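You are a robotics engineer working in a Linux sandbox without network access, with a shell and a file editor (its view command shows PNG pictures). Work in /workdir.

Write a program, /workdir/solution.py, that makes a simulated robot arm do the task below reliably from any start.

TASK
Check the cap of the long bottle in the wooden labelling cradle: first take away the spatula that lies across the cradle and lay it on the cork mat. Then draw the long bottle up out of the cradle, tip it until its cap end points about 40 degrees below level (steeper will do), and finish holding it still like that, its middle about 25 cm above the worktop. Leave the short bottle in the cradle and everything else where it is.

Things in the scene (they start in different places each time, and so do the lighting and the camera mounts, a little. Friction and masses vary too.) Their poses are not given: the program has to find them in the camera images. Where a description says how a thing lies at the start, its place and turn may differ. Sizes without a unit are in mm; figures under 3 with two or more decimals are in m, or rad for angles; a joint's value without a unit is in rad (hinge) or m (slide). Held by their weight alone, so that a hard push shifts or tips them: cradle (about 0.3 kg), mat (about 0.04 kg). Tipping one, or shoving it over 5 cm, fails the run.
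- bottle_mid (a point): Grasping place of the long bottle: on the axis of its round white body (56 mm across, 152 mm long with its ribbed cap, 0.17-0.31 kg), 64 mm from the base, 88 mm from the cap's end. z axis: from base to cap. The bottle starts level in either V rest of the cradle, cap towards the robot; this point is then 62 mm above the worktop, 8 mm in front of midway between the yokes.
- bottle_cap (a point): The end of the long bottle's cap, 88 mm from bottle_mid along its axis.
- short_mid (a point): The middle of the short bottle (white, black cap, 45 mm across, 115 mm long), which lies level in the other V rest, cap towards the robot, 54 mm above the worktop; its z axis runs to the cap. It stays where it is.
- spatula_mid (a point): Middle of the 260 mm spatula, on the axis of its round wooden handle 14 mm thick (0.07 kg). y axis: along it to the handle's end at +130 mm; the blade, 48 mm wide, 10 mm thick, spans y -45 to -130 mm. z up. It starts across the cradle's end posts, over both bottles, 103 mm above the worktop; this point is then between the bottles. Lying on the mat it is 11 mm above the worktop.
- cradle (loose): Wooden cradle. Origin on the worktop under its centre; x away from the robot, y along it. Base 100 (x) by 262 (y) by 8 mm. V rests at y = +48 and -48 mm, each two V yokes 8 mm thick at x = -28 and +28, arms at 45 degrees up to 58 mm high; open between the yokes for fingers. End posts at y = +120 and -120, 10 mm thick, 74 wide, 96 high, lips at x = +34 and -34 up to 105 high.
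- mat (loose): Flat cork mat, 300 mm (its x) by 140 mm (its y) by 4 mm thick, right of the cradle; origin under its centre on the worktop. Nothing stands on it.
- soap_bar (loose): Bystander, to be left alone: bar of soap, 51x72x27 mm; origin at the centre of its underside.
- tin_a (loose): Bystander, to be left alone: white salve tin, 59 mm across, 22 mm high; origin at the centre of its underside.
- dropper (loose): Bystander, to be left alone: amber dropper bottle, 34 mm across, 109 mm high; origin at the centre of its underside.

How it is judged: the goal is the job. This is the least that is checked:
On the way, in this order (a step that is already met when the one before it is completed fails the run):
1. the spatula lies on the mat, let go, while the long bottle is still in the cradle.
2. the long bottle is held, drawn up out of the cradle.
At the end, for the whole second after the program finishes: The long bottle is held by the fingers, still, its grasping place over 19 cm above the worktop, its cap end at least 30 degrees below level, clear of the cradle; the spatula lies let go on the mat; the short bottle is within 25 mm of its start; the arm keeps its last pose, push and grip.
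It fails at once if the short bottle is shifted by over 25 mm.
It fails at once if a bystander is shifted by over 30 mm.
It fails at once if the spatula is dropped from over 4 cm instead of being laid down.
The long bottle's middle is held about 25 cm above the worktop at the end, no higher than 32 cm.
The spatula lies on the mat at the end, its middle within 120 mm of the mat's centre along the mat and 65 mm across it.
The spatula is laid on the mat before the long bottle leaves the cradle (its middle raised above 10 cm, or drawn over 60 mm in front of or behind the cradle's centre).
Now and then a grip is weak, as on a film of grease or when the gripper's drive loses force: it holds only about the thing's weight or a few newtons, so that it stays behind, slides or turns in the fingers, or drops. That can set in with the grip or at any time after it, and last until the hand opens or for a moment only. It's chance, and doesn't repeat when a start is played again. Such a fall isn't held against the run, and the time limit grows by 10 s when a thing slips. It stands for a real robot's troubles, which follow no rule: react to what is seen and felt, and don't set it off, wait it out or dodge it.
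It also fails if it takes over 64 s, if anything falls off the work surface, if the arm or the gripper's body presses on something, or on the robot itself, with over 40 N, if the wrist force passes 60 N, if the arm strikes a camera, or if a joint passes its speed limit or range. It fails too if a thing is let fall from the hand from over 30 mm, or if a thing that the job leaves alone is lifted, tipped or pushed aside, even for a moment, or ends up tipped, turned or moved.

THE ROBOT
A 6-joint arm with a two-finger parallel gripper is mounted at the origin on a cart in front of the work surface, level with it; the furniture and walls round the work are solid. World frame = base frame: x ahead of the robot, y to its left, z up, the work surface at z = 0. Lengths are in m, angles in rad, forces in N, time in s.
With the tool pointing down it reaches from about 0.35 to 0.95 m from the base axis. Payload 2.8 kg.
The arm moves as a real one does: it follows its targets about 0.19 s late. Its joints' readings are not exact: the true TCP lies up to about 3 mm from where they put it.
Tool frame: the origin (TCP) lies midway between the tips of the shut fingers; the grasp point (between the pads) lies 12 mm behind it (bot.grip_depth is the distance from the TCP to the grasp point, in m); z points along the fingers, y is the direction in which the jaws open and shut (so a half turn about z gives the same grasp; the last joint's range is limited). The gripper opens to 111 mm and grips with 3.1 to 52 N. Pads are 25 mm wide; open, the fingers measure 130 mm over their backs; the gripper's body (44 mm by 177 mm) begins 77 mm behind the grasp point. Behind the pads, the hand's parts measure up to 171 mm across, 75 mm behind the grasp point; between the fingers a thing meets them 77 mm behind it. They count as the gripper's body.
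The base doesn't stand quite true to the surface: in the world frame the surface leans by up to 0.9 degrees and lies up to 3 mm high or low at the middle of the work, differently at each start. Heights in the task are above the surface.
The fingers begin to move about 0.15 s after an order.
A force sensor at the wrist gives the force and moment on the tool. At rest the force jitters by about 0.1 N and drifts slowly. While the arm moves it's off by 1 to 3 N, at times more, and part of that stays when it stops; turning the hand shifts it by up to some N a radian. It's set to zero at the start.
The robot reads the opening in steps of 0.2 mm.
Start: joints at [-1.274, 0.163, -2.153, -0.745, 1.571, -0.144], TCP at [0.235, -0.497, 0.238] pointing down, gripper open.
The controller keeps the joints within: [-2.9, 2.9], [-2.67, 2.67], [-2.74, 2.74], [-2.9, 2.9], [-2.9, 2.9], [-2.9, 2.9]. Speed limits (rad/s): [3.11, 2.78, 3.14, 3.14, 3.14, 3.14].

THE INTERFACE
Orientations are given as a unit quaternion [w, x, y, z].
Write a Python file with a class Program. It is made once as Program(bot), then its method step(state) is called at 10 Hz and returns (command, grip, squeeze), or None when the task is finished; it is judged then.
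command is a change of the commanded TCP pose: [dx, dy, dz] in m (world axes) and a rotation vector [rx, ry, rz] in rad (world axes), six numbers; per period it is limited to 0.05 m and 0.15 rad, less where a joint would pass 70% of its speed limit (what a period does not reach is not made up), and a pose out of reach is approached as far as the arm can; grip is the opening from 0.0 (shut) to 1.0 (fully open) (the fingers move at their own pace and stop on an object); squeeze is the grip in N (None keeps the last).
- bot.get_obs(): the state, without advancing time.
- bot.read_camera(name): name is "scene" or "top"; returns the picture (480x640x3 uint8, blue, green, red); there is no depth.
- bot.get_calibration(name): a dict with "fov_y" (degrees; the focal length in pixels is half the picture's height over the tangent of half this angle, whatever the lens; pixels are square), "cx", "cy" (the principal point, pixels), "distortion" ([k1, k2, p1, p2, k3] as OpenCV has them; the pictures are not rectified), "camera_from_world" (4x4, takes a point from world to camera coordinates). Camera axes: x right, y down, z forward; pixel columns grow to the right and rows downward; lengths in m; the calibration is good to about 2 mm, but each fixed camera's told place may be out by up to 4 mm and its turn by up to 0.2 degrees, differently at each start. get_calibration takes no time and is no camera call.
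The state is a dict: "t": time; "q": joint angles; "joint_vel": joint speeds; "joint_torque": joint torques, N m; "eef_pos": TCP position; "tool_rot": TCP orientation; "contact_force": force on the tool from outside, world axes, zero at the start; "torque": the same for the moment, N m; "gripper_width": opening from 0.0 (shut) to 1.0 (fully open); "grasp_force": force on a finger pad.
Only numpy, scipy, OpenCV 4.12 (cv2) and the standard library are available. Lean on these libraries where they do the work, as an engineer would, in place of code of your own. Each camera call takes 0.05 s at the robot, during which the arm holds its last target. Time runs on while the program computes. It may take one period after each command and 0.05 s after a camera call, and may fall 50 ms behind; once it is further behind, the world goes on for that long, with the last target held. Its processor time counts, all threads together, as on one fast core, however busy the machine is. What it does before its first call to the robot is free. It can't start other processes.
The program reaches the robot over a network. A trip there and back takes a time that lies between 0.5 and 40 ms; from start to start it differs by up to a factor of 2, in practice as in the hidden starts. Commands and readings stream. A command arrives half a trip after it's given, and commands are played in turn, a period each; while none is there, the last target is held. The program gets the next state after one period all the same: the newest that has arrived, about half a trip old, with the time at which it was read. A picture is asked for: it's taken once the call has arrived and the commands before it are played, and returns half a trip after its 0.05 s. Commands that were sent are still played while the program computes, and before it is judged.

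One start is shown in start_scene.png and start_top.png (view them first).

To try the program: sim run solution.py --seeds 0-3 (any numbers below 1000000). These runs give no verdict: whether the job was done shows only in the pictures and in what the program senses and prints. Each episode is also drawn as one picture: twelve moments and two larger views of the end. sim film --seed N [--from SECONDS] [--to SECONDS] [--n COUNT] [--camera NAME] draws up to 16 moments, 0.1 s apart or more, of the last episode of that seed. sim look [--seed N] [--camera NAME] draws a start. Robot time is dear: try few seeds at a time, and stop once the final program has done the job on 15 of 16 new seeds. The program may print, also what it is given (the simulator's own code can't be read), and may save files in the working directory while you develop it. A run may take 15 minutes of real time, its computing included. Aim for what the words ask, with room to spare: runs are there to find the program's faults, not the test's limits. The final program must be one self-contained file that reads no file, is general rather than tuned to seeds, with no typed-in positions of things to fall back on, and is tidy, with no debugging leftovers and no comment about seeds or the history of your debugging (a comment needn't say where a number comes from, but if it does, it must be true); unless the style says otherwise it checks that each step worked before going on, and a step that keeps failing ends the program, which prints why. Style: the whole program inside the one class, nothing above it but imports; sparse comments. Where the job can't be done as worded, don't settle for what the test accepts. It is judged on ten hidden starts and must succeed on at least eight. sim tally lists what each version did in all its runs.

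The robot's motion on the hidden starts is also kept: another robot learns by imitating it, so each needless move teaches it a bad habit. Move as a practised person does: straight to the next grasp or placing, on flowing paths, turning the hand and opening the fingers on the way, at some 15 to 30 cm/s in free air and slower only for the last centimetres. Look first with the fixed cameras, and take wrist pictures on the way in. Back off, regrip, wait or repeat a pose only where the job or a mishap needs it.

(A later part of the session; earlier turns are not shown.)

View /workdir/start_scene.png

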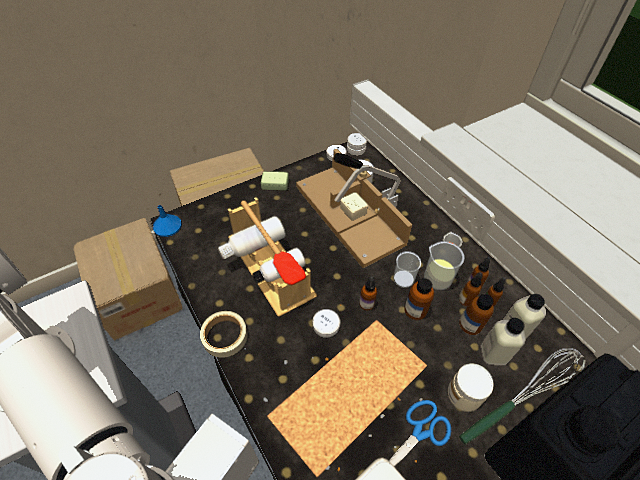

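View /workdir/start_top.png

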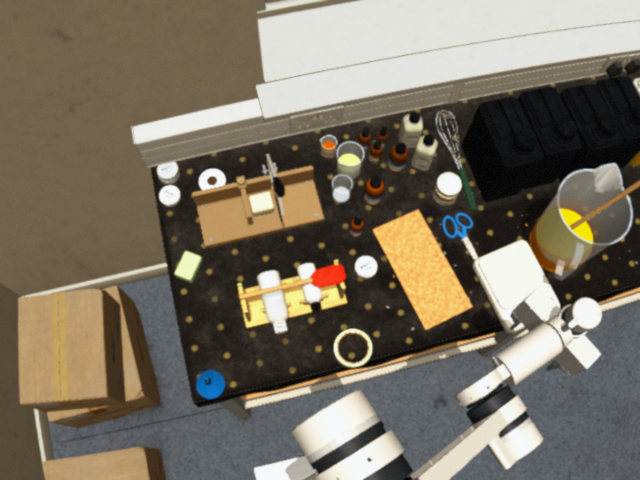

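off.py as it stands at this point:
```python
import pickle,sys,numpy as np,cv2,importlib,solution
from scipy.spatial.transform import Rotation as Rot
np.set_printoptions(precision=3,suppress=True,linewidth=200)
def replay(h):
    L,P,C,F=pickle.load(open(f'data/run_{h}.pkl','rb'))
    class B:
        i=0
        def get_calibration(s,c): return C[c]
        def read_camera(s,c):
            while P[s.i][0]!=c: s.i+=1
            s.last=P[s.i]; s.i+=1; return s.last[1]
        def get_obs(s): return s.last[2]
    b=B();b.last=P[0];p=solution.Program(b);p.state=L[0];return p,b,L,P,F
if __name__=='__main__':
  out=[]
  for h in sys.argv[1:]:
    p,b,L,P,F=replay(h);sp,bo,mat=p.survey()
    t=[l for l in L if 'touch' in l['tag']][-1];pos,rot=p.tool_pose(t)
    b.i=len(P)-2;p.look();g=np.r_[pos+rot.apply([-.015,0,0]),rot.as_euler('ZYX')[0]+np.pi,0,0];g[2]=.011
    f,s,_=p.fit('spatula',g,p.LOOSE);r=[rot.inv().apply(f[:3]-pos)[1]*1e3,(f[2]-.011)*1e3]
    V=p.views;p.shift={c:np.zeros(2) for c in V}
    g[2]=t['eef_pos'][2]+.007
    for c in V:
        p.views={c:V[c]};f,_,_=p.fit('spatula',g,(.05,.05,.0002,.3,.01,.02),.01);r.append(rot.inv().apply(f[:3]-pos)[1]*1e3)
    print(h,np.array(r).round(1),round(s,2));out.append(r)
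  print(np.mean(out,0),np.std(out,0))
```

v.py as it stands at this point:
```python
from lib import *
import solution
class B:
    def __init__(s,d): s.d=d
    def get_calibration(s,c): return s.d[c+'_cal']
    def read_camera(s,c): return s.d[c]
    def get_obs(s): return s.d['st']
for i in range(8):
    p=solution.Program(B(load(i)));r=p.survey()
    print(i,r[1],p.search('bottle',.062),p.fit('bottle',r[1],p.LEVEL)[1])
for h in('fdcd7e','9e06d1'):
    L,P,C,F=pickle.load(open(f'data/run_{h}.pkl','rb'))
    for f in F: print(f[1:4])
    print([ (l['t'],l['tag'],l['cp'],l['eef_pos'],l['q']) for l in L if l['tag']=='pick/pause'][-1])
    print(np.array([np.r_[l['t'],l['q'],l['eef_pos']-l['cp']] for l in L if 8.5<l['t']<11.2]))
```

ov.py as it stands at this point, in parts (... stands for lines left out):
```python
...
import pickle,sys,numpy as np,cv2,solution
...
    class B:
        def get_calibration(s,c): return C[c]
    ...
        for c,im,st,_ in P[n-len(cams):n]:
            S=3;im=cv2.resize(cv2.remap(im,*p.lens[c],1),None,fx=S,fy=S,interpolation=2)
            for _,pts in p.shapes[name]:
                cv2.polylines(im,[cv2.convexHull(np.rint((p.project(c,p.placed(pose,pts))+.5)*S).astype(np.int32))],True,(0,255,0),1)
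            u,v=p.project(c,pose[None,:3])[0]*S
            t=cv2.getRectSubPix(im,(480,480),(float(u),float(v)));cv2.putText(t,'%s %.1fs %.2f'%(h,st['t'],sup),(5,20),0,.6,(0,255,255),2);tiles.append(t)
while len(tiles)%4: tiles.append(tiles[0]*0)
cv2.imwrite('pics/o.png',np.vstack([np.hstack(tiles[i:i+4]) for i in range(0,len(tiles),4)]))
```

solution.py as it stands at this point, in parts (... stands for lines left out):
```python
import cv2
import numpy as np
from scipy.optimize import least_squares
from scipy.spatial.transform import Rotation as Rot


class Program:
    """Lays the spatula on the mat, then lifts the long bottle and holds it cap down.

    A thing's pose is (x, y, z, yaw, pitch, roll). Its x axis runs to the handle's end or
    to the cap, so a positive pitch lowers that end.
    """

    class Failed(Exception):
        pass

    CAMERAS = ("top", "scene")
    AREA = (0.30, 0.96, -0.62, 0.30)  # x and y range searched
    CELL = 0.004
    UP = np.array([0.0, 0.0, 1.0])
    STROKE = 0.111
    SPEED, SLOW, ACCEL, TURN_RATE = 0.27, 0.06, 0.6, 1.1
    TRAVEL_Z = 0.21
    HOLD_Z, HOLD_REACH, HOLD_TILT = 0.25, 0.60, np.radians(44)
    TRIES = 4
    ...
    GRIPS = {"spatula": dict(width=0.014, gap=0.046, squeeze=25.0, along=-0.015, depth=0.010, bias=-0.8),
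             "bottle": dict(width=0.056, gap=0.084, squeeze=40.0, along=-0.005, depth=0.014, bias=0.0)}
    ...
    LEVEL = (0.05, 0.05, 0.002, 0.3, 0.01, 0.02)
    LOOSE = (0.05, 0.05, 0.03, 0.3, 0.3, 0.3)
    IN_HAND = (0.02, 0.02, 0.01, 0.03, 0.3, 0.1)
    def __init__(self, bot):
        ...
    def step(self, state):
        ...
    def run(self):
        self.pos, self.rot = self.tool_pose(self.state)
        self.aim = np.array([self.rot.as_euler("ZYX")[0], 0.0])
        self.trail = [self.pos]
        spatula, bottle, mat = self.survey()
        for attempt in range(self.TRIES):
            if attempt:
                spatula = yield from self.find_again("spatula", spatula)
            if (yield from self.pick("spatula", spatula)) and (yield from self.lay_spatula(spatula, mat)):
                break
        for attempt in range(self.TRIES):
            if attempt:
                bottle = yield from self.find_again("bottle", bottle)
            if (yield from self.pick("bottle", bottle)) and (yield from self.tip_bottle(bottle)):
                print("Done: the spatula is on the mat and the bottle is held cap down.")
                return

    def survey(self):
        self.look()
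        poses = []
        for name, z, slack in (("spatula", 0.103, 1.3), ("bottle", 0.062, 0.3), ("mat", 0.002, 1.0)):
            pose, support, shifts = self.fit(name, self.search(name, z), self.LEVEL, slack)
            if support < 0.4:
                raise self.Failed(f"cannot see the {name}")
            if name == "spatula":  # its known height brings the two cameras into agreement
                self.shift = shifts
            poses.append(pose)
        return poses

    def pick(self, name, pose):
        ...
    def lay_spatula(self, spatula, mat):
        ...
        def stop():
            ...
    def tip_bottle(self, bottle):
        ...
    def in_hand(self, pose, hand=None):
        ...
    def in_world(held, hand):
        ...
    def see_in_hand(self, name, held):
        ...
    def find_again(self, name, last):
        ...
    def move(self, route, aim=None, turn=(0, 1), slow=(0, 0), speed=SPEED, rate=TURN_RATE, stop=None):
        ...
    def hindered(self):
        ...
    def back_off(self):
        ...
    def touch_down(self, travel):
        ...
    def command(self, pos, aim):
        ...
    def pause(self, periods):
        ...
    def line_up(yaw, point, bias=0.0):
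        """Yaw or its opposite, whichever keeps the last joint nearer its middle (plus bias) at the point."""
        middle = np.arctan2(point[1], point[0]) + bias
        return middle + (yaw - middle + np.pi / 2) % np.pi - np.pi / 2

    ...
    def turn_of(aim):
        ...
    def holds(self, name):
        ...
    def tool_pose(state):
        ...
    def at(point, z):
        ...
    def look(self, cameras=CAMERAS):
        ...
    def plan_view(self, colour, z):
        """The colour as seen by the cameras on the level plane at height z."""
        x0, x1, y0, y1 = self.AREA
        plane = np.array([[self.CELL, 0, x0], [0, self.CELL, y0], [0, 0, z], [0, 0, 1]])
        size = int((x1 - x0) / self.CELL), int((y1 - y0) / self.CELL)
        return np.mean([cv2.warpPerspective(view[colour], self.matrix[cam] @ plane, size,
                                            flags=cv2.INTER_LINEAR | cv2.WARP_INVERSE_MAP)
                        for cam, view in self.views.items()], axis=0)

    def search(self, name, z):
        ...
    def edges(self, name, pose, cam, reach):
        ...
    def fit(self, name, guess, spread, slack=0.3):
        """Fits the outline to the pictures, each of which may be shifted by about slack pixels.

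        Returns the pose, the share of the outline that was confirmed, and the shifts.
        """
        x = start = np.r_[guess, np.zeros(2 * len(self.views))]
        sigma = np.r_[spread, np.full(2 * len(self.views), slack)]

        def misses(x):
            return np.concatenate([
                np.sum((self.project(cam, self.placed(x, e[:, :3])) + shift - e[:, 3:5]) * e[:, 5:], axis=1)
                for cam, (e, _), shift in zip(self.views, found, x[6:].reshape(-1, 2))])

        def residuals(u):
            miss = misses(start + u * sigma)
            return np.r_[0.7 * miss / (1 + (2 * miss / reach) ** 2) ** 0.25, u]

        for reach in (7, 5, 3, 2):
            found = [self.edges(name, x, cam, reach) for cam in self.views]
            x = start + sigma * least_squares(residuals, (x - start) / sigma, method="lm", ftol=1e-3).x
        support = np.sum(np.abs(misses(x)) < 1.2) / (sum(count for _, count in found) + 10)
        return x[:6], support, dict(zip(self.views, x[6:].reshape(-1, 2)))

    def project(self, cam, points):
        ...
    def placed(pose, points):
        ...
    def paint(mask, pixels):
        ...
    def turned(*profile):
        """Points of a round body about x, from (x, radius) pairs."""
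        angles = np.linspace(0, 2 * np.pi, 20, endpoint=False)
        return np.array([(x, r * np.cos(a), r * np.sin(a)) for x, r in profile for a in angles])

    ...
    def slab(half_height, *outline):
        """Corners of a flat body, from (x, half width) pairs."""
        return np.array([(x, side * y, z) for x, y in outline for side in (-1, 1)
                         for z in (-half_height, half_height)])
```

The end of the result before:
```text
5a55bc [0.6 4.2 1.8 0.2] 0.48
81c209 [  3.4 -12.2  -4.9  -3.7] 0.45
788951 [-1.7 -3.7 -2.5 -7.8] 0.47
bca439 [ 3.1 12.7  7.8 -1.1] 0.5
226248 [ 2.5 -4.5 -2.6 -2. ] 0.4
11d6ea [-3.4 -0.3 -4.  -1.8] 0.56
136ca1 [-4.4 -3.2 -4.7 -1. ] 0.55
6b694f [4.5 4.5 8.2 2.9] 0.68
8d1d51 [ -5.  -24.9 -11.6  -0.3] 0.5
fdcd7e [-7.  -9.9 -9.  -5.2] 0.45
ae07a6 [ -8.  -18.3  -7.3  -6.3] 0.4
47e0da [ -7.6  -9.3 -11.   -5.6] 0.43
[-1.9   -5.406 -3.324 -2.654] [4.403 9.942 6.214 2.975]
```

```bash
cd /workdir; cat > solution.py <<'E'
import cv2
import numpy as np
from scipy.optimize import least_squares
from scipy.spatial.transform import Rotation as Rot


class Program:
    """Lays the spatula on the mat, then lifts the long bottle and holds it cap down.

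    A thing's pose is (x, y, z, yaw, pitch, roll). Its x axis runs to the handle's end or to
    the cap, so a positive pitch lowers that end. The hand's aim is (yaw, tilt from straight down).
    """

    class Failed(Exception):
        pass

    CAMERAS = ("top", "scene")
    AREA = (0.30, 0.96, -0.62, 0.30)  # x and y range searched
    CELL = 0.004
    UP = np.array([0.0, 0.0, 1.0])
    STROKE = 0.111
    SPEED, SLOW, ACCEL, TURN_RATE = 0.27, 0.06, 0.6, 1.1
    TRAVEL_Z, CARRY_Z, TOUCH_Z = 0.19, 0.21, 0.011
    HOLD_Z, HOLD_TILT = 0.25, np.radians(44)
    HOLD_REACH = (0.60, 0.70)  # nearer in, the tipped hand folds the elbow close to its limit
    TRIES = 4
    # along: where on the axis to grip; depth: how far the tips go below the axis;
    # bias: preferred hand yaw, from straight outward; rests: heights at which it may lie.
    THINGS = {
        "spatula": dict(width=0.014, gap=0.046, squeeze=25.0, along=-0.015, span=(-0.03, 0.06), depth=0.010,
                        bias=-0.8, rests=(0.009, 0.055, 0.103)),
        "bottle": dict(width=0.056, gap=0.084, squeeze=40.0, along=-0.005, span=(-0.04, 0.03), depth=0.014,
                       bias=0.0, rests=(0.028, 0.062, 0.105))}
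    # Standard deviations of a guessed pose.
    LEVEL = (0.05, 0.05, 0.002, 0.3, 0.01, 0.02)
    LOOSE = (0.05, 0.05, 0.03, 0.3, 0.3, 0.5)
    IN_HAND = (0.008, 0.008, 0.006, 0.02, 0.3, 0.1)

    def __init__(self, bot):
        cv2.setNumThreads(1)
        self.bot = bot
        # Each shape is a list of convex parts with their colours.
        self.shapes = {
            "spatula": [("red", self.slab(0.004, (-0.045, 0.008), (-0.064, 0.023), (-0.119, 0.024), (-0.130, 0.015))),
                        ("warm", self.turned((-0.045, 0.007), (0.130, 0.007)))],
            "bottle": [("white", self.turned((-0.064, 0.025), (-0.060, 0.028), (0.048, 0.028),
                                             (0.057, 0.023), (0.062, 0.015))),
                       ("white", self.turned((0.060, 0.015), (0.088, 0.015)))],
            "mat": [("warm", self.slab(0.002, (-0.15, 0.07), (0.15, 0.07)))]}
        self.lens, self.matrix, self.shift = {}, {}, {}
        for cam in self.CAMERAS:
            cal = bot.get_calibration(cam)
            f = 240 / np.tan(np.radians(cal["fov_y"]) / 2)
            k = np.array([[f, 0, cal["cx"]], [0, f, cal["cy"]], [0, 0, 1]])
            self.lens[cam] = cv2.initUndistortRectifyMap(
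                k, np.array(cal["distortion"], float), None, k, (640, 480), cv2.CV_16SC2)
            self.matrix[cam] = k @ np.array(cal["camera_from_world"])[:3]
            self.shift[cam] = np.zeros(2)
        self.poses = {}
        self.disturbed = set()
        self.gap, self.squeeze = self.STROKE, None
        self.job = self.run()

    def step(self, state):
        self.state = state
        try:
            return next(self.job), self.gap / self.STROKE, self.squeeze
        except StopIteration:
            return None
        except self.Failed as reason:
            print("Stopped:", reason)
            return None

    # ---- The job ----

    def run(self):
        self.take_up_pose()
        self.aim = np.array([self.rot.as_euler("ZYX")[0], 0.0])
        self.home = self.pos, self.aim
        self.survey()
        yield from self.clear_spatula()
        for _ in range(self.TRIES):
            gripped = yield from self.pick("bottle", look=True)
            if gripped and not (self.confirm("spatula") and self.on_mat()):
                yield from self.let_go("bottle")
                yield from self.find_again("spatula")
                yield from self.clear_spatula()
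            elif gripped and (yield from self.tip_bottle()):
                print("Done: the spatula is on the mat and the bottle is held cap down.")
                return
            else:
                yield from self.let_go("bottle")
                yield from self.find_again("bottle")
        raise self.Failed(f"could not lift and hold the bottle in {self.TRIES} tries")

    def survey(self):
        self.look()
        for name, z, slack in (("spatula", 0.103, 1.3), ("bottle", 0.062, 0.3), ("mat", 0.002, 1.0)):
            self.poses[name], support, shifts = self.fit(name, self.search(name, z)[0], self.LEVEL, slack)
            if support < 0.4:
                raise self.Failed(f"cannot see the {name}")
            if name == "spatula":  # its known height brings the two cameras into agreement
                self.shift = shifts
        self.map_obstacles()

    def clear_spatula(self):
        for _ in range(self.TRIES):
            if self.on_mat():
                return
            if (yield from self.pick("spatula")) and (yield from self.lay_spatula()):
                return
            yield from self.let_go("spatula")
            yield from self.find_again("spatula")
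        if not self.on_mat():
            raise self.Failed(f"could not lay the spatula on the mat in {self.TRIES} tries")

    def on_mat(self):
        mat = self.poses["mat"]
        points = self.placed(self.poses["spatula"], [[0, 0, 0], [-0.13, 0, 0], [0.13, 0, 0]])
        local = np.abs(Rot.from_euler("z", -mat[3]).apply(points - mat[:3]))
        return np.all(local[0] < (0.09, 0.045, 0.025)) and np.all(local[1:, 1:] < (0.08, 0.03))

    def pick(self, name, look=False):
        """Reaches for the thing and grips it; with look, takes pictures while the fingers close."""
        thing = self.THINGS[name]
        target, yaw, self.gap = self.choose_grip(name)
        self.squeeze = thing["squeeze"]
        end = self.at(target, max(target[2], self.TOUCH_Z))
        route = [end]
        if np.linalg.norm((end - self.pos)[:2]) > 0.02 or np.abs(self.aim - (yaw, 0)).max() > 0.2:
            route = self.over(end, max(self.TRAVEL_Z, end[2] + 0.11)) + route
        else:
            yield from self.wait_for(lambda: self.width() > self.gap - 0.004, 12)
        wary = name in self.disturbed
        if not (yield from self.move(route, (yaw, 0), turn=(0.1, 0.7), slow=(0, 0.05 if wary else 0.02),
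                                     creep=0.025 if wary else self.SLOW)):
            return False
        if target[2] < end[2]:
            yield from self.touch_down(end[2] - target[2] + 0.004, 0.001)
        yield from self.pause(1)
        self.gap = 0.0
        yield from self.pause(1)
        if look:
            self.look()
        yield from self.wait_for(lambda: self.state["grasp_force"] > 0.8 * self.squeeze and self.holds(name), 10)
        self.gripped_at = self.pos, self.aim
        self.held = self.in_hand(self.poses[name], (self.pos, self.rot))
        return self.holds(name) and not self.weak()

    def lay_spatula(self):
        glanced = False

        def trouble():
            nonlocal glanced
            if not self.holds("spatula") or (self.weak() and self.pos[2] < self.gripped_at[0][2] + 0.04 and not glanced):
                return True
            if glanced or np.linalg.norm((self.pos - down[0])[:2]) > 0.07:
                return False
            glanced = True
            self.look(["scene"])
            seen, support = self.fit_in_hand("spatula", self.held)
            return support < 0.3 or abs(seen[4] - self.held[4]) > 0.2

        down, aim, last = self.way_down()
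        route = self.over(down[0], self.CARRY_Z) + down
        arrived = yield from self.move(route, aim, turn=(0.13, 0.72), slow=(0.008, last), stop=trouble)
        if not arrived and glanced and self.holds("spatula") and self.pos[2] > 0.12:
            print("The spatula has turned in the fingers.")
            yield from self.move([self.at(down[0], self.CARRY_Z)], aim)
            yield from self.pause(3)
            self.see_in_hand("spatula")
            down, aim, last = self.way_down()
            arrived = yield from self.move([self.at(down[0], self.CARRY_Z)] + down, aim, slow=(0, last), stop=trouble)
        if glanced:  # the mat is now the nearest place to set it down
            self.gripped_at = self.pos, self.aim
        if not (arrived and (yield from self.touch_down(0.022, 0.003))):
            return False
        middle = self.at(self.pos + self.rot.apply(self.held[:3]), 0.011)
        self.poses["spatula"] = np.r_[middle, self.in_world(self.held, (self.pos, self.rot))[3], 0, 0]
        self.gap = 0.04
        yield from self.pause(1)
        return (yield from self.wait_for(lambda: self.width() > 0.0137, 10))

    def way_down(self):
        """Waypoints that lay the held spatula on the mat, the hand's aim, and the length to take slowly."""
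        mat = self.poses["mat"]
        aim = np.array([self.line_up(mat[3], mat), 0.0])
        rot = self.turn_of(aim)
        centred = self.at(mat[:3] - rot.apply(self.held[:3]), 0)
        spot = max((centred + rot.apply([0, side, 0]) for side in np.linspace(-0.03, 0.03, 13)),
                   key=lambda p: min(self.clearance(p, aim[0], 0.04), 0.025) - 0.2 * np.linalg.norm(p - centred))
        spot = self.at(spot, self.TOUCH_Z)
        if abs(self.held[4]) < 0.15:
            return [spot], aim, 0.012
        # It hangs aslant: set its lower end down, then swing it level about that end.
        low = min(rot.apply(self.placed(self.held, [[-0.13, 0, 0], [0.13, 0, 0]])), key=lambda p: p[2])
        length = np.linalg.norm(low)
        outward = self.at(low, 0) / np.linalg.norm(low[:2])
        slant = np.arcsin(-low[2] / length)
        arc = [spot + length * ((1 - np.cos(a)) * outward + np.sin(a) * self.UP) for a in np.linspace(slant, 0, 6)]
        return arc, aim, length * slant + 0.02

    def tip_bottle(self):
        def trouble():
            return not self.holds("bottle") or self.weak()

        bearing = np.arctan2(self.pos[1], self.pos[0])
        reach = np.clip(np.linalg.norm(self.pos[:2]), *self.HOLD_REACH)
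        centre = np.array([reach * np.cos(bearing), reach * np.sin(bearing), self.HOLD_Z])
        yaw = np.clip(self.aim[0], bearing - 0.45, bearing + 0.45)
        rise, turn, slow = [self.at(self.pos, self.TRAVEL_Z)], (0.25, 1), (0.008, 0)
        for _ in range(3):
            cap = self.placed(self.held, [1, 0, 0]) - self.held[:3]
            tilt = -np.sign(cap[0]) * min(self.HOLD_TILT - np.arcsin(cap[2]), 1.1)
            end = centre - self.turn_of((yaw, tilt)).apply(self.held[:3])
            if not (yield from self.move(rise + [end], (yaw, tilt), turn, slow, rate=0.7, stop=trouble)):
                return False
            sightings = []
            for _ in range(2):
                if (yield from self.wait_for(trouble, 3)):
                    return False
                if self.see_in_hand("bottle"):
                    sightings.append(self.held)
            if len(sightings) < 2:
                print("The bottle cannot be made out in the hand; going by the feel of the grip.")
                return not (yield from self.wait_for(trouble, 3))
            drift = np.abs(sightings[1] - sightings[0])
            if drift[:3].max() > 0.005 or drift[4] > 0.06:
                return False
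            bottle = self.in_world(self.held, (self.pos, self.rot))
            if bottle[4] > np.radians(37) and abs(bottle[2] - self.HOLD_Z) < 0.025:
                return not (yield from self.wait_for(trouble, 1))
            print("The bottle has shifted in the fingers; correcting its pose.")
            rise, turn, slow = [], (0, 1), (0, 0)
        return False

    # ---- Mishaps ----

    def let_go(self, name):
        """Opens the hand, first setting down what it still holds."""
        if self.gap == 0 and self.holds(name):
            pos, aim = self.gripped_at
            near = np.linalg.norm((pos - self.pos)[:2]) < 0.008 and abs(self.aim[1]) < 0.05
            route = [pos] if near else [self.at(pos, max(self.pos[2], self.TRAVEL_Z)), pos]
            yield from self.move(route, aim, turn=(0, 0.6), slow=(0, 0.015), creep=0.03,
                                 stop=lambda: not self.holds(name))
            yield from self.pause(2)
        self.gap = self.THINGS[name]["gap"]
        yield from self.pause(4)

    def find_again(self, name):
        """Finds a thing that slipped. Unless it stayed where it was, the arm first leaves the view."""
        print(f"The {name} is not where it should be at {self.state['t']:.1f} s; looking again.")
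        self.look()
        if self.confirm(name):
            return
        self.disturbed.add(name)
        pos, aim = self.home
        if not (yield from self.move(self.over(pos, pos[2]), aim, turn=(0.25, 1))):
            raise self.Failed("the arm cannot get out of the cameras' view")
        yield from self.pause(2)
        before = np.full(3, np.inf)
        for _ in range(6):
            self.look()
            pose, support = self.locate(name)
            if support > 0.45 and np.linalg.norm(pose[:3] - before) < 0.005:
                self.poses[name] = pose
                for other in set(self.poses) - {name}:
                    self.confirm(other)
                return
            before = pose[:3]
            yield from self.pause(1)
        raise self.Failed(f"cannot find the {name} lying still")

    # ---- Room for the hand ----

    def map_obstacles(self):
        """Points on top of the cradle, the short bottle and the amber bottles that stand about."""
        bottle = self.poses["bottle"]
        frame = Rot.from_euler("z", bottle[3])
        side = np.sign(frame.inv().apply(self.poses["spatula"][:3] - bottle[:3])[1])
        origin = self.at(bottle, 0) + frame.apply([-0.008, side * 0.048, 0])
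        posts = [(x, y, 0.105) for x in np.linspace(-0.037, 0.037, 9) for y in (-0.125, -0.115, 0.115, 0.125)]
        yokes = [(x, rest + y, min(0.024 + abs(y), 0.058)) for x in (-0.032, -0.024, 0.024, 0.032)
                 for rest in (-0.048, 0.048) for y in np.linspace(-0.04, 0.04, 11)]
        short = self.turned(*((x, 0.0225) for x in np.linspace(-0.058, 0.058, 12))) + (0, side * 0.048, 0.054)
        j, i = np.nonzero(self.plan_view("amber", 0.05) > 0.7)
        amber = np.c_[self.AREA[0] + i * self.CELL, self.AREA[2] + j * self.CELL, np.full(len(i), 0.125)]
        self.obstacles = np.vstack([frame.apply(np.vstack([posts, yokes, short])) + origin, amber])

    def clearance(self, tip, yaw, gap, extra=()):
        """Least room round the fingers and the body of a hand that comes straight down to tip."""
        x, y, z = Rot.from_euler("z", -yaw).apply(np.vstack([self.obstacles, *extra]) - tip).T
        fingers = np.max([np.abs(x) - 0.0125, np.abs(np.abs(y) - gap / 2 - 0.005) - 0.005, -z], axis=0)
        body = np.max([np.abs(x) - 0.022, np.abs(y) - 0.0885, 0.087 - z], axis=0)
        return min(fingers.min(), body.min())

    def choose_grip(self, name):
        """The fingertips' place, the hand's yaw and the opening: the usual grip, or the nearest with room."""
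        thing, pose = self.THINGS[name], self.poses[name]
        yaw = self.line_up(pose[3], pose, thing["bias"])
        bottle = self.turned(*((x, 0.028) for x in np.linspace(-0.064, 0.06, 12)))
        extra = [self.placed(self.poses["bottle"], bottle)] if name == "spatula" else []

        def grip(along, higher, narrower):
            tip = self.placed(pose, [along, 0, 0]) + (higher - thing["depth"]) * self.UP
            room = self.clearance(tip, yaw, thing["gap"] - narrower, extra)
            return (min(room, 0.007) - 0.05 * abs(along - thing["along"]) - 0.3 * higher - 0.1 * narrower,
                    tip, yaw, thing["gap"] - narrower)

        options = [(thing["along"], 0, 0)]
        if name in self.disturbed:
            options = [(along, higher, narrower) for along in np.arange(*thing["span"], 0.005)
                       for higher in (0, 0.4 * thing["depth"]) for narrower in (0, 0.012)]
        return max((grip(*option) for option in options), key=lambda g: g[0])[1:]

    # ---- Moving ----

    def over(self, point, z):
        """Waypoints that lead at height z to above the point."""
        rise = [self.at(self.pos, z)] if self.pos[2] < z - 0.04 else []
        return rise + [self.at(point, z)]

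    def move(self, route, aim, turn=(0, 1), slow=(0, 0), creep=SLOW, rate=TURN_RATE, stop=None):
        """Follows the route with rounded corners, turning to aim over the given share of it.

        slow: lengths at the start and the end that are taken at the speed creep.
        Returns False if the hand met something or strayed, or if stop() cut the move short.
        """
        corners = [self.pos, *route]
        path = [self.pos]
        u = np.linspace(0, 1, 20)[:, None]
        for a, b, c in zip(corners, corners[1:], corners[2:]):
            p, q = (b + (e - b) * min(0.5, 0.09 / (np.linalg.norm(e - b) + 1e-9)) for e in (a, c))
            path.extend((1 - u) ** 2 * p + 2 * u * (1 - u) * b + u ** 2 * q)
        path = np.array(path + [corners[-1]])
        arc = np.r_[0, np.cumsum(np.linalg.norm(np.diff(path, axis=0), axis=1) + 1e-6)]
        s = np.linspace(0, arc[-1], 200)
        start, swing = self.aim, aim - self.aim
        share = np.interp(s / s[-1], turn, (0, 1))
        share = share ** 2 * (3 - 2 * share)
        v = np.minimum(self.SPEED, rate / (np.gradient(share, s) * np.linalg.norm(swing) + 1e-6))
        v = np.where((s < slow[0]) | (s > s[-1] - slow[1]), np.minimum(v, creep), v)
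        v[[0, -1]] = 0
        v = np.sqrt(np.min(v ** 2 + 2 * self.ACCEL * np.abs(s[:, None] - s), axis=1))
        t = np.r_[0, np.cumsum(2 * np.diff(s) / (v[1:] + v[:-1]))]
        for n, here in enumerate(np.interp(np.linspace(0, t[-1], int(t[-1] / 0.1) + 2)[1:], t, s)):
            if n > 4 and self.hindered():
                yield from self.back_off()
                return False
            if stop and stop():
                return False
            yield self.command(np.array([np.interp(here, arc, axis) for axis in path.T]),
                               start + swing * np.interp(here, s, share))
        return True

    def hindered(self):
        astray = np.linalg.norm(np.array(self.trail[-7:]) - self.state["eef_pos"], axis=1).min() > 0.03
        return astray or np.linalg.norm(self.state["contact_force"]) > 14

    def back_off(self):
        print(f"The hand is hindered at {self.state['t']:.1f} s; backing off.")
        for pos in (self.trail[-3], self.trail[-5]):
            yield self.command(pos, self.aim)
        yield from self.pause(5)
        self.take_up_pose()

    def touch_down(self, travel, ease):
        """Sinks until the hand or its load meets something, then rises by ease."""
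        for _ in range(int(travel / 0.0013)):
            yield self.command(self.pos - 0.0013 * self.UP, self.aim)
            if self.state["contact_force"][2] > 2.0:
                yield self.command(self.at(self.pos, self.state["eef_pos"][2] + ease), self.aim)
                return True
        return False

    def command(self, pos, aim):
        rot = self.turn_of(aim)
        change = np.r_[pos - self.pos, (rot * self.rot.inv()).as_rotvec()]
        self.pos, self.aim, self.rot = pos, aim, rot
        self.trail.append(pos)
        return change

    def pause(self, periods):
        for _ in range(periods):
            yield self.command(self.pos, self.aim)

    def wait_for(self, condition, periods):
        for _ in range(periods):
            yield from self.pause(1)
            if condition():
                return True
        return False

    def take_up_pose(self):
        self.pos, self.rot = self.tool_pose(self.state)
        self.trail = [self.pos]

    def width(self):
        return self.state["gripper_width"] * self.STROKE

    def holds(self, name):
        return abs(self.width() - self.THINGS[name]["width"]) < 0.005

    def weak(self):
        return self.state["grasp_force"] < 0.4 * self.squeeze

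    # ---- Finding things ----

    def confirm(self, name):
        """Whether the last pictures show the thing about where it is thought to be; updates its pose."""
        pose, support, _ = self.fit(name, self.poses[name], self.LEVEL)
        if support > 0.55:
            self.poses[name] = pose
        return support > 0.55

    def locate(self, name):
        """Best pose and its support for a thing that may lie anywhere, level or leaning."""
        fits = []
        for z in self.THINGS[name]["rests"]:
            for guess in self.search(name, z):
                pose, support, _ = self.fit(name, guess, self.LEVEL)
                fits.append((pose, support + 0.08))
                for pitch in (-0.35, 0.35):
                    leaning = self.swung(guess, pitch, self.shapes[name][0][1].mean(axis=0))
                    fits.append(self.fit(name, leaning, self.LOOSE)[:2])
        return max(fits, key=lambda f: f[1])

    def see_in_hand(self, name):
        """Updates the held thing's pose in the hand from new pictures; False if it cannot be made out."""
        self.look()
        held, support = self.fit_in_hand(name, self.held)
        if support < 0.6:
            pivot = np.array([self.THINGS[name]["along"], 0, 0])
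            fits = [(held, support + 0.1)]
            for slide in (-0.03, 0, 0.03):
                for pitch in np.linspace(-1.2, 1.2, 9):
                    guess = np.r_[self.placed(self.held, [slide, 0, 0]), self.held[3:]]
                    fits.append(self.fit_in_hand(name, self.swung(guess, pitch, pivot - (slide, 0, 0))))
            held, support = max(fits, key=lambda f: f[1])
        if support > 0.4:
            self.held = held
        return support > 0.4

    def fit_in_hand(self, name, held):
        pose, support, _ = self.fit(name, self.in_world(held, self.hand_seen), self.IN_HAND)
        return self.in_hand(pose, self.hand_seen), support

    def look(self, cameras=CAMERAS):
        """Takes pictures, splits them into colours and notes what the robot covers."""
        self.views = {}
        for cam in cameras:
            before = self.bot.get_obs()
            picture = cv2.remap(self.bot.read_camera(cam), *self.lens[cam], cv2.INTER_LINEAR)
            after = self.bot.get_obs()
            share = max(0, 1 - 0.05 / max(after["t"] - before["t"], 0.05))  # taken 0.05 s before it arrives
            self.hand_seen = self.tool_pose(
                {key: (1 - share) * np.array(before[key]) + share * np.array(after[key])
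                 for key in ("eef_pos", "tool_rot")})
            b, g, r = cv2.split(picture.astype(np.float32))
            self.views[cam] = {"red": np.clip((r - 2 * g + b - 30) / 150, 0, 1),
                               "warm": np.clip((r - b - 15) / 110, 0, 1),
                               "white": np.clip((np.minimum(g, b) - np.abs(r - b) - 50) / 130, 0, 1),
                               "amber": ((r > 1.6 * g + 5) & (r < 3.5 * g) & (r > b + 35)).astype(np.float32),
                               "robot": self.robot_mask(cam, after)}

    def robot_mask(self, cam, state):
        pos, rot = self.hand_seen
        finger = state["gripper_width"] * self.STROKE / 2 + 0.006
        parts = [rot.apply(self.box(half) + centre) + pos for centre, half in (
            ((0, 0, -0.135), (0.027, 0.093, 0.052)), ((0, 0, -0.23), (0.042, 0.042, 0.06)),
            ((0, finger, -0.045), (0.016, 0.010, 0.048)), ((0, -finger, -0.045), (0.016, 0.010, 0.048)))]
        q = state["q"]
        link, forearm = (Rot.from_euler("ZY", [q[0], pitch]) for pitch in (q[1] - q[2] + q[3], q[1] - q[2]))
        wrist = pos - rot.apply([0, 0, 0.232])
        bend = wrist - link.apply([0, 0, 0.219])
        parts += [link.apply(self.box((0.04, 0.04, 0.11)) - (0, 0, 0.11)) + wrist,
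                  forearm.apply(self.box((0.05, 0.09, 0.2)) - (0, 0.02, 0.15)) + bend,
                  forearm.apply(self.box((0.07, 0.13, 0.07)) - (0, -0.04, 0.351)) + bend]
        mask = np.zeros((480, 640), np.uint8)
        for part in parts:
            if np.all(part @ self.matrix[cam][2, :3] + self.matrix[cam][2, 3] > 0.05):
                self.paint(mask, self.project(cam, part))
        return mask

    def plan_view(self, colour, z):
        """The colour as seen by the cameras on the level plane at height z."""
        x0, x1, y0, y1 = self.AREA
        plane = np.array([[self.CELL, 0, x0], [0, self.CELL, y0], [0, 0, z], [0, 0, 1]])
        size = int((x1 - x0) / self.CELL), int((y1 - y0) / self.CELL)
        return np.mean([cv2.warpPerspective(view[colour], self.matrix[cam] @ plane, size,
                                            flags=cv2.INTER_LINEAR | cv2.WARP_INVERSE_MAP)
                        for cam, view in self.views.items()], axis=0)

    def search(self, name, z):
        """Template match for a thing lying level at height z: the best coarse pose, and the best reversed one."""
        parts = self.shapes[name]
        plans = {colour: self.plan_view(colour, z) * (3 if colour == "red" else 1) for colour in dict(parts)}
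        half = int(max(np.abs(points).max() for _, points in parts) / self.CELL) + 7
        matches = []
        for yaw in np.radians(np.arange(0, 360, 10)):
            score = 0
            for colour, plan in plans.items():
                inside = np.zeros((2 * half + 1, 2 * half + 1), np.uint8)
                for points in (p for c, p in parts if c == colour):
                    self.paint(inside, Rot.from_euler("z", yaw).apply(points)[:, :2] / self.CELL + half)
                rim = cv2.dilate(inside, np.ones((7, 7), np.uint8)) - inside
                score += cv2.filter2D(plan, -1, inside / inside.sum() - rim / rim.sum(),
                                      borderType=cv2.BORDER_CONSTANT)
            _, peak, _, (i, j) = cv2.minMaxLoc(score)
            matches.append((peak, self.AREA[0] + i * self.CELL, self.AREA[2] + j * self.CELL, z, yaw, 0, 0))
        best = max(matches)
        return np.array([best, max(m for m in matches if np.cos(m[4] - best[4]) < 0)])[:, 1:]

    def edges(self, name, pose, cam, reach):
        """Edges within reach pixels of the outline, as rows of model point, pixel and normal.

        Also returns how many outline points are in view against a ground of another colour.
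        """
        parts, view = self.shapes[name], self.views[cam]
        pixels = [self.project(cam, self.placed(pose, points)).astype(np.float32) for _, points in parts]
        steps = np.arange(-reach - 1, reach + 1.1, 0.5)
        rows, in_view = [], 0
        for k, (colour, points) in enumerate(parts):
            ring = cv2.convexHull(pixels[k], returnPoints=False).ravel()
            ring = np.append(ring, ring[0])
            sides = np.diff(pixels[k][ring], axis=0)
            arc = np.r_[0, np.cumsum(np.linalg.norm(sides, axis=1))]
            s = np.linspace(0, arc[-1], 50, endpoint=False)
            i = np.searchsorted(arc, s, "right") - 1
            length = np.diff(arc)[i, None]
            share = (s - arc[i])[:, None] / length
            model = points[ring[i]] * (1 - share) + points[ring[i + 1]] * share
            uv = pixels[k][ring[i]] + sides[i] * share
            normal = sides[i][:, ::-1] * [1, -1] / length
            covered = view["robot"].copy()
            for other in pixels[:k] + pixels[k + 1:]:
                self.paint(covered, other)
            rays = (uv[:, None] + steps[:, None] * normal[:, None]).astype(np.float32)
            profile = cv2.remap(view[colour], rays, None, cv2.INTER_LINEAR)
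            usable = cv2.remap(covered, uv[None].astype(np.float32), None, cv2.INTER_NEAREST)[0] == 0
            usable &= profile.min(axis=1) < 0.3
            fall, middle = profile[:, :-4] - profile[:, 4:], steps[2:-2]
            weight = np.clip(fall, 1e-6, None) ** 2 * (np.abs(middle - middle[fall.argmax(1), None]) <= 1)
            offset = weight @ middle / weight.sum(1)
            rows.append(np.c_[model, uv + offset[:, None] * normal, normal][usable & (fall.max(1) > 0.2)])
            in_view += usable.sum()
        return np.vstack(rows), in_view

    def fit(self, name, guess, spread, slack=0.3):
        """Fits the outline to the pictures, each of which may be shifted by about slack pixels.

        Returns the pose, its support (the share of the outline that was found), and the shifts.
        """
        x = start = np.r_[guess, np.zeros(2 * len(self.views))]
        sigma = np.r_[spread, np.full(2 * len(self.views), slack)]

        def misses(x):
            return np.concatenate([
                np.sum((self.project(cam, self.placed(x, e[:, :3])) + shift - e[:, 3:5]) * e[:, 5:], axis=1)
                for cam, (e, _), shift in zip(self.views, found, x[6:].reshape(-1, 2))])

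        def residuals(u):
            miss = misses(start + u * sigma)
            return np.r_[0.7 * miss / (1 + (2 * miss / reach) ** 2) ** 0.25, u]

        for reach in (7, 5, 3, 2):
            found = [self.edges(name, x, cam, reach) for cam in self.views]
            x = start + sigma * least_squares(residuals, (x - start) / sigma, method="lm", ftol=1e-3).x
        support = np.sum(np.abs(misses(x)) < 1.2) / (sum(count for _, count in found) + 10)
        return x[:6], support, dict(zip(self.views, x[6:].reshape(-1, 2)))

    # ---- Geometry ----

    def project(self, cam, points):
        p = points @ self.matrix[cam][:, :3].T + self.matrix[cam][:, 3]
        return p[:, :2] / p[:, 2:] + self.shift[cam]

    def swung(self, pose, pitch, pivot):
        """The pose, pitched further about a point of the thing."""
        turn = Rot.from_euler("ZYX", pose[3:]) * Rot.from_euler("y", pitch)
        return np.r_[self.placed(pose, pivot) - turn.apply(pivot), turn.as_euler("ZYX")]

    def in_hand(self, pose, hand):
        pos, rot = hand
        return self.in_world(pose, (-rot.inv().apply(pos), rot.inv()))

    @staticmethod
    def in_world(held, hand):
        pos, rot = hand
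        return np.r_[rot.apply(held[:3]) + pos, (rot * Rot.from_euler("ZYX", held[3:])).as_euler("ZYX")]

    @staticmethod
    def placed(pose, points):
        return Rot.from_euler("ZYX", pose[3:6]).apply(points) + pose[:3]

    @staticmethod
    def line_up(yaw, point, bias=0.0):
        """Yaw or its opposite, whichever keeps the last joint nearer its middle (plus bias) at the point."""
        middle = np.arctan2(point[1], point[0]) + bias
        return middle + (yaw - middle + np.pi / 2) % np.pi - np.pi / 2

    @staticmethod
    def turn_of(aim):
        return Rot.from_euler("ZXY", [aim[0], np.pi, aim[1]])

    @staticmethod
    def tool_pose(state):
        return np.array(state["eef_pos"]), Rot.from_quat(state["tool_rot"], scalar_first=True)

    @staticmethod
    def at(point, z):
        return np.array([point[0], point[1], z])

    @staticmethod
    def paint(mask, pixels):
        cv2.fillConvexPoly(mask, cv2.convexHull(np.rint(pixels).astype(np.int32)), 1)

    @staticmethod
    def turned(*profile):
        """Points of a round body about x, from (x, radius) pairs."""
        angles = np.linspace(0, 2 * np.pi, 20, endpoint=False)
        return np.array([(x, r * np.cos(a), r * np.sin(a)) for x, r in profile for a in angles])

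    @staticmethod
    def slab(half_height, *outline):
        """Corners of a flat body, from (x, half width) pairs."""
        return np.array([(x, side * y, z) for x, y in outline for side in (-1, 1)
                         for z in (-half_height, half_height)])

    def box(self, half):
        return self.slab(half[2], (-half[0], half[1]), half[:2])
E
cat > v.py <<'E'
from off import *
import glob,time
hs='5a55bc 81c209 788951 bca439 226248 11d6ea 136ca1 6b694f 8d1d51 fdcd7e ae07a6 47e0da 3ebc68 f829d5 59bc5f 2d49ef'.split()
tiles=[];pl=[]
for h in hs:
    p,b,L,P,F=replay(h);p.survey()
    sup=[round(p.fit(n,p.poses[n],p.LEVEL)[1],2) for n in p.poses]
    g,yaw,_=p.choose_grip('spatula');p.held=p.in_hand(p.poses['spatula'],(g,p.turn_of((yaw,0))))
    d,aim,_=p.way_down();r=p.turn_of(aim)
    print(h,sup,'shift on mat',r.inv().apply(d[0]-p.poses['mat'][:3])[:2],'clear %.3f'%p.clearance(d[0]*[1,1,0],aim[0],.04),end=' ')
    im=cv2.remap(P[0][1],*p.lens['top'],1)
    for u in p.project('top',p.obstacles*[1,1,0]): im[int(u[1]),int(u[0])]=(0,255,0)
    pl.append(im[110:370,190:490])
    if h=='3ebc68':
        b.i=len(P)-2;p.look();print('stay',p.poses['spatula'],p.fit('spatula',p.poses['spatula'],p.LEVEL)[:2]);continue
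    t=[l for l in L if 'touch' in l['tag']][-1];pos,rot=p.tool_pose(t)
    b.i=len(P)-2;b.last=P[-2];p.look()
    g=np.r_[pos+rot.apply([-.015,0,0]),rot.as_euler('ZYX')[0]+np.pi,0,0];g[2]=.011
    f,s,_=p.fit('spatula',g,p.LEVEL);t0=time.process_time();l,ls=p.locate('spatula')
    print('onmat %.2f'%s,rot.inv().apply(f[:3]-g[:3]),'loc %.2f'%ls,(l-f+1)%(2*np.pi)-1,'%.2f'%(time.process_time()-t0))
    if len(tiles)<8:
      for i in (0,4,len(P)-2):
        b.i=i;b.last=P[i];p.look()
        for c,k in(('top',0),('scene',1)):
            im=cv2.remap(P[i+k][1],*p.lens[c],1);cv2.drawContours(im,cv2.findContours(p.views[c]['robot'],1,1)[0],-1,(0,255,0));tiles.append(im)
cv2.imwrite('pics/o.png',np.vstack([np.hstack(tiles[i:i+3]) for i in (0,3,9)]))
cv2.imwrite('pics/o2.png',np.vstack([np.hstack(pl[i:i+4]) for i in (0,4,8,12)]))
E
OMP_NUM_THREADS=1 python3 v.py
```

View /workdir/pics/o.png

View /workdir/pics/o2.png

```text
5a55bc [np.float64(0.86), np.float64(0.81), np.float64(0.91)] shift on mat [0.015 0.   ] clear 0.167 onmat 0.80 [0.008 0.    0.001] loc 0.91 [ 0.001 -0.    -0.002  0.002  0.001  0.   ] 0.75
81c209 [np.float64(0.91), np.float64(0.83), np.float64(0.91)] shift on mat [0.015 0.   ] clear 0.041 onmat 0.79 [ 0.011 -0.003  0.001] loc 0.92 [ 0.001 -0.    -0.001  0.007  0.001 -0.   ] 0.76
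788951 [np.float64(0.89), np.float64(0.79), np.float64(0.9)] shift on mat [0.015 0.   ] clear 0.145 onmat 0.64 [ 0.006 -0.001  0.003] loc 0.86 [ 0.003  0.001 -0.     0.002 -0.068  0.03 ] 0.78
bca439 [np.float64(0.78), np.float64(0.75), np.float64(0.91)] shift on mat [ 0.015 -0.   ] clear 0.114 onmat 0.74 [ 0.007  0.004 -0.   ] loc 0.67 [ 0.023 -0.017 -0.057  0.241  0.579 -0.229] 0.80
226248 [np.float64(0.84), np.float64(0.69), np.float64(0.89)] shift on mat [ 0.015 -0.   ] clear 0.094 onmat 0.78 [ 0.006 -0.005  0.001] loc 0.93 [ 0.001 -0.    -0.001  0.005  0.001 -0.   ] 0.75
11d6ea [np.float64(0.91), np.float64(0.89), np.float64(0.91)] shift on mat [ 0.015 -0.   ] clear 0.140 onmat 0.77 [ 0.011 -0.003  0.003] loc 0.86 [ 0.001  0.    -0.001 -0.     0.001  0.   ] 0.77
136ca1 [np.float64(0.88), np.float64(0.81), np.float64(0.89)] shift on mat [0.015 0.   ] clear 0.141 onmat 0.68 [ 0.008 -0.003  0.003] loc 0.86 [ 0.003  0.002 -0.002 -0.011 -0.047  0.022] 0.81
6b694f [np.float64(0.9), np.float64(0.9), np.float64(0.88)] shift on mat [ 0.015 -0.   ] clear 0.112 onmat 0.89 [ 0.003  0.003 -0.   ] loc 0.94 [ 0.     0.    -0.001 -0.001  0.001 -0.   ] 0.76
8d1d51 [np.float64(0.84), np.float64(0.81), np.float64(0.91)] shift on mat [ 0.015 -0.   ] clear 0.060 onmat 0.79 [ 0.018 -0.001  0.002] loc 0.90 [ 0.002  0.003  0.005 -0.021 -0.099 -0.228] 0.78
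fdcd7e [np.float64(0.89), np.float64(0.9), np.float64(0.91)] shift on mat [ 0.015 -0.   ] clear 0.072 onmat 0.78 [ 0.01  -0.013  0.002] loc 0.90 [ 0.001  0.    -0.001  0.002  0.001  0.   ] 0.79
ae07a6 [np.float64(0.82), np.float64(0.78), np.float64(0.89)] shift on mat [0.015 0.   ] clear 0.131 onmat 0.60 [ 0.004 -0.013  0.002] loc 0.83 [ 0.003  0.004  0.005 -0.029 -0.117 -0.336] 0.78
47e0da [np.float64(0.83), np.float64(0.79), np.float64(0.9)] shift on mat [0.015 0.   ] clear 0.054 onmat 0.72 [ 0.009 -0.013  0.002] loc 0.89 [ 0.003  0.001  0.005 -0.007 -0.102 -0.122] 0.78
3ebc68 [np.float64(0.85), np.float64(0.89), np.float64(0.91)] shift on mat [ 0.015 -0.   ] clear 0.081 stay [0.61  0.033 0.102 1.363 0.006 0.005] (array([0.608, 0.034, 0.102, 1.361, 0.008, 0.011]), np.float64(0.8067226890756303))
f829d5 [np.float64(0.84), np.float64(0.75), np.float64(0.91)] shift on mat [0.015 0.015] clear 0.025 onmat 0.83 [-0.003 -0.001  0.001] loc 0.90 [ 0.001 -0.002 -0.001 -0.022  0.001 -0.   ] 0.78
59bc5f [np.float64(0.83), np.float64(0.8), np.float64(0.91)] shift on mat [ 0.015 -0.   ] clear 0.073 onmat 0.87 [-0.004  0.013  0.001] loc 0.94 [ 0.     0.    -0.002 -0.001  0.001 -0.   ] 0.80
2d49ef [np.float64(0.87), np.float64(0.75), np.float64(0.91)] shift on mat [0.015 0.   ] clear 0.047 onmat 0.67 [ 0.009 -0.002  0.002] loc 0.87 [ 0.002 -0.001  0.003  0.016 -0.098 -0.107] 0.81
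```

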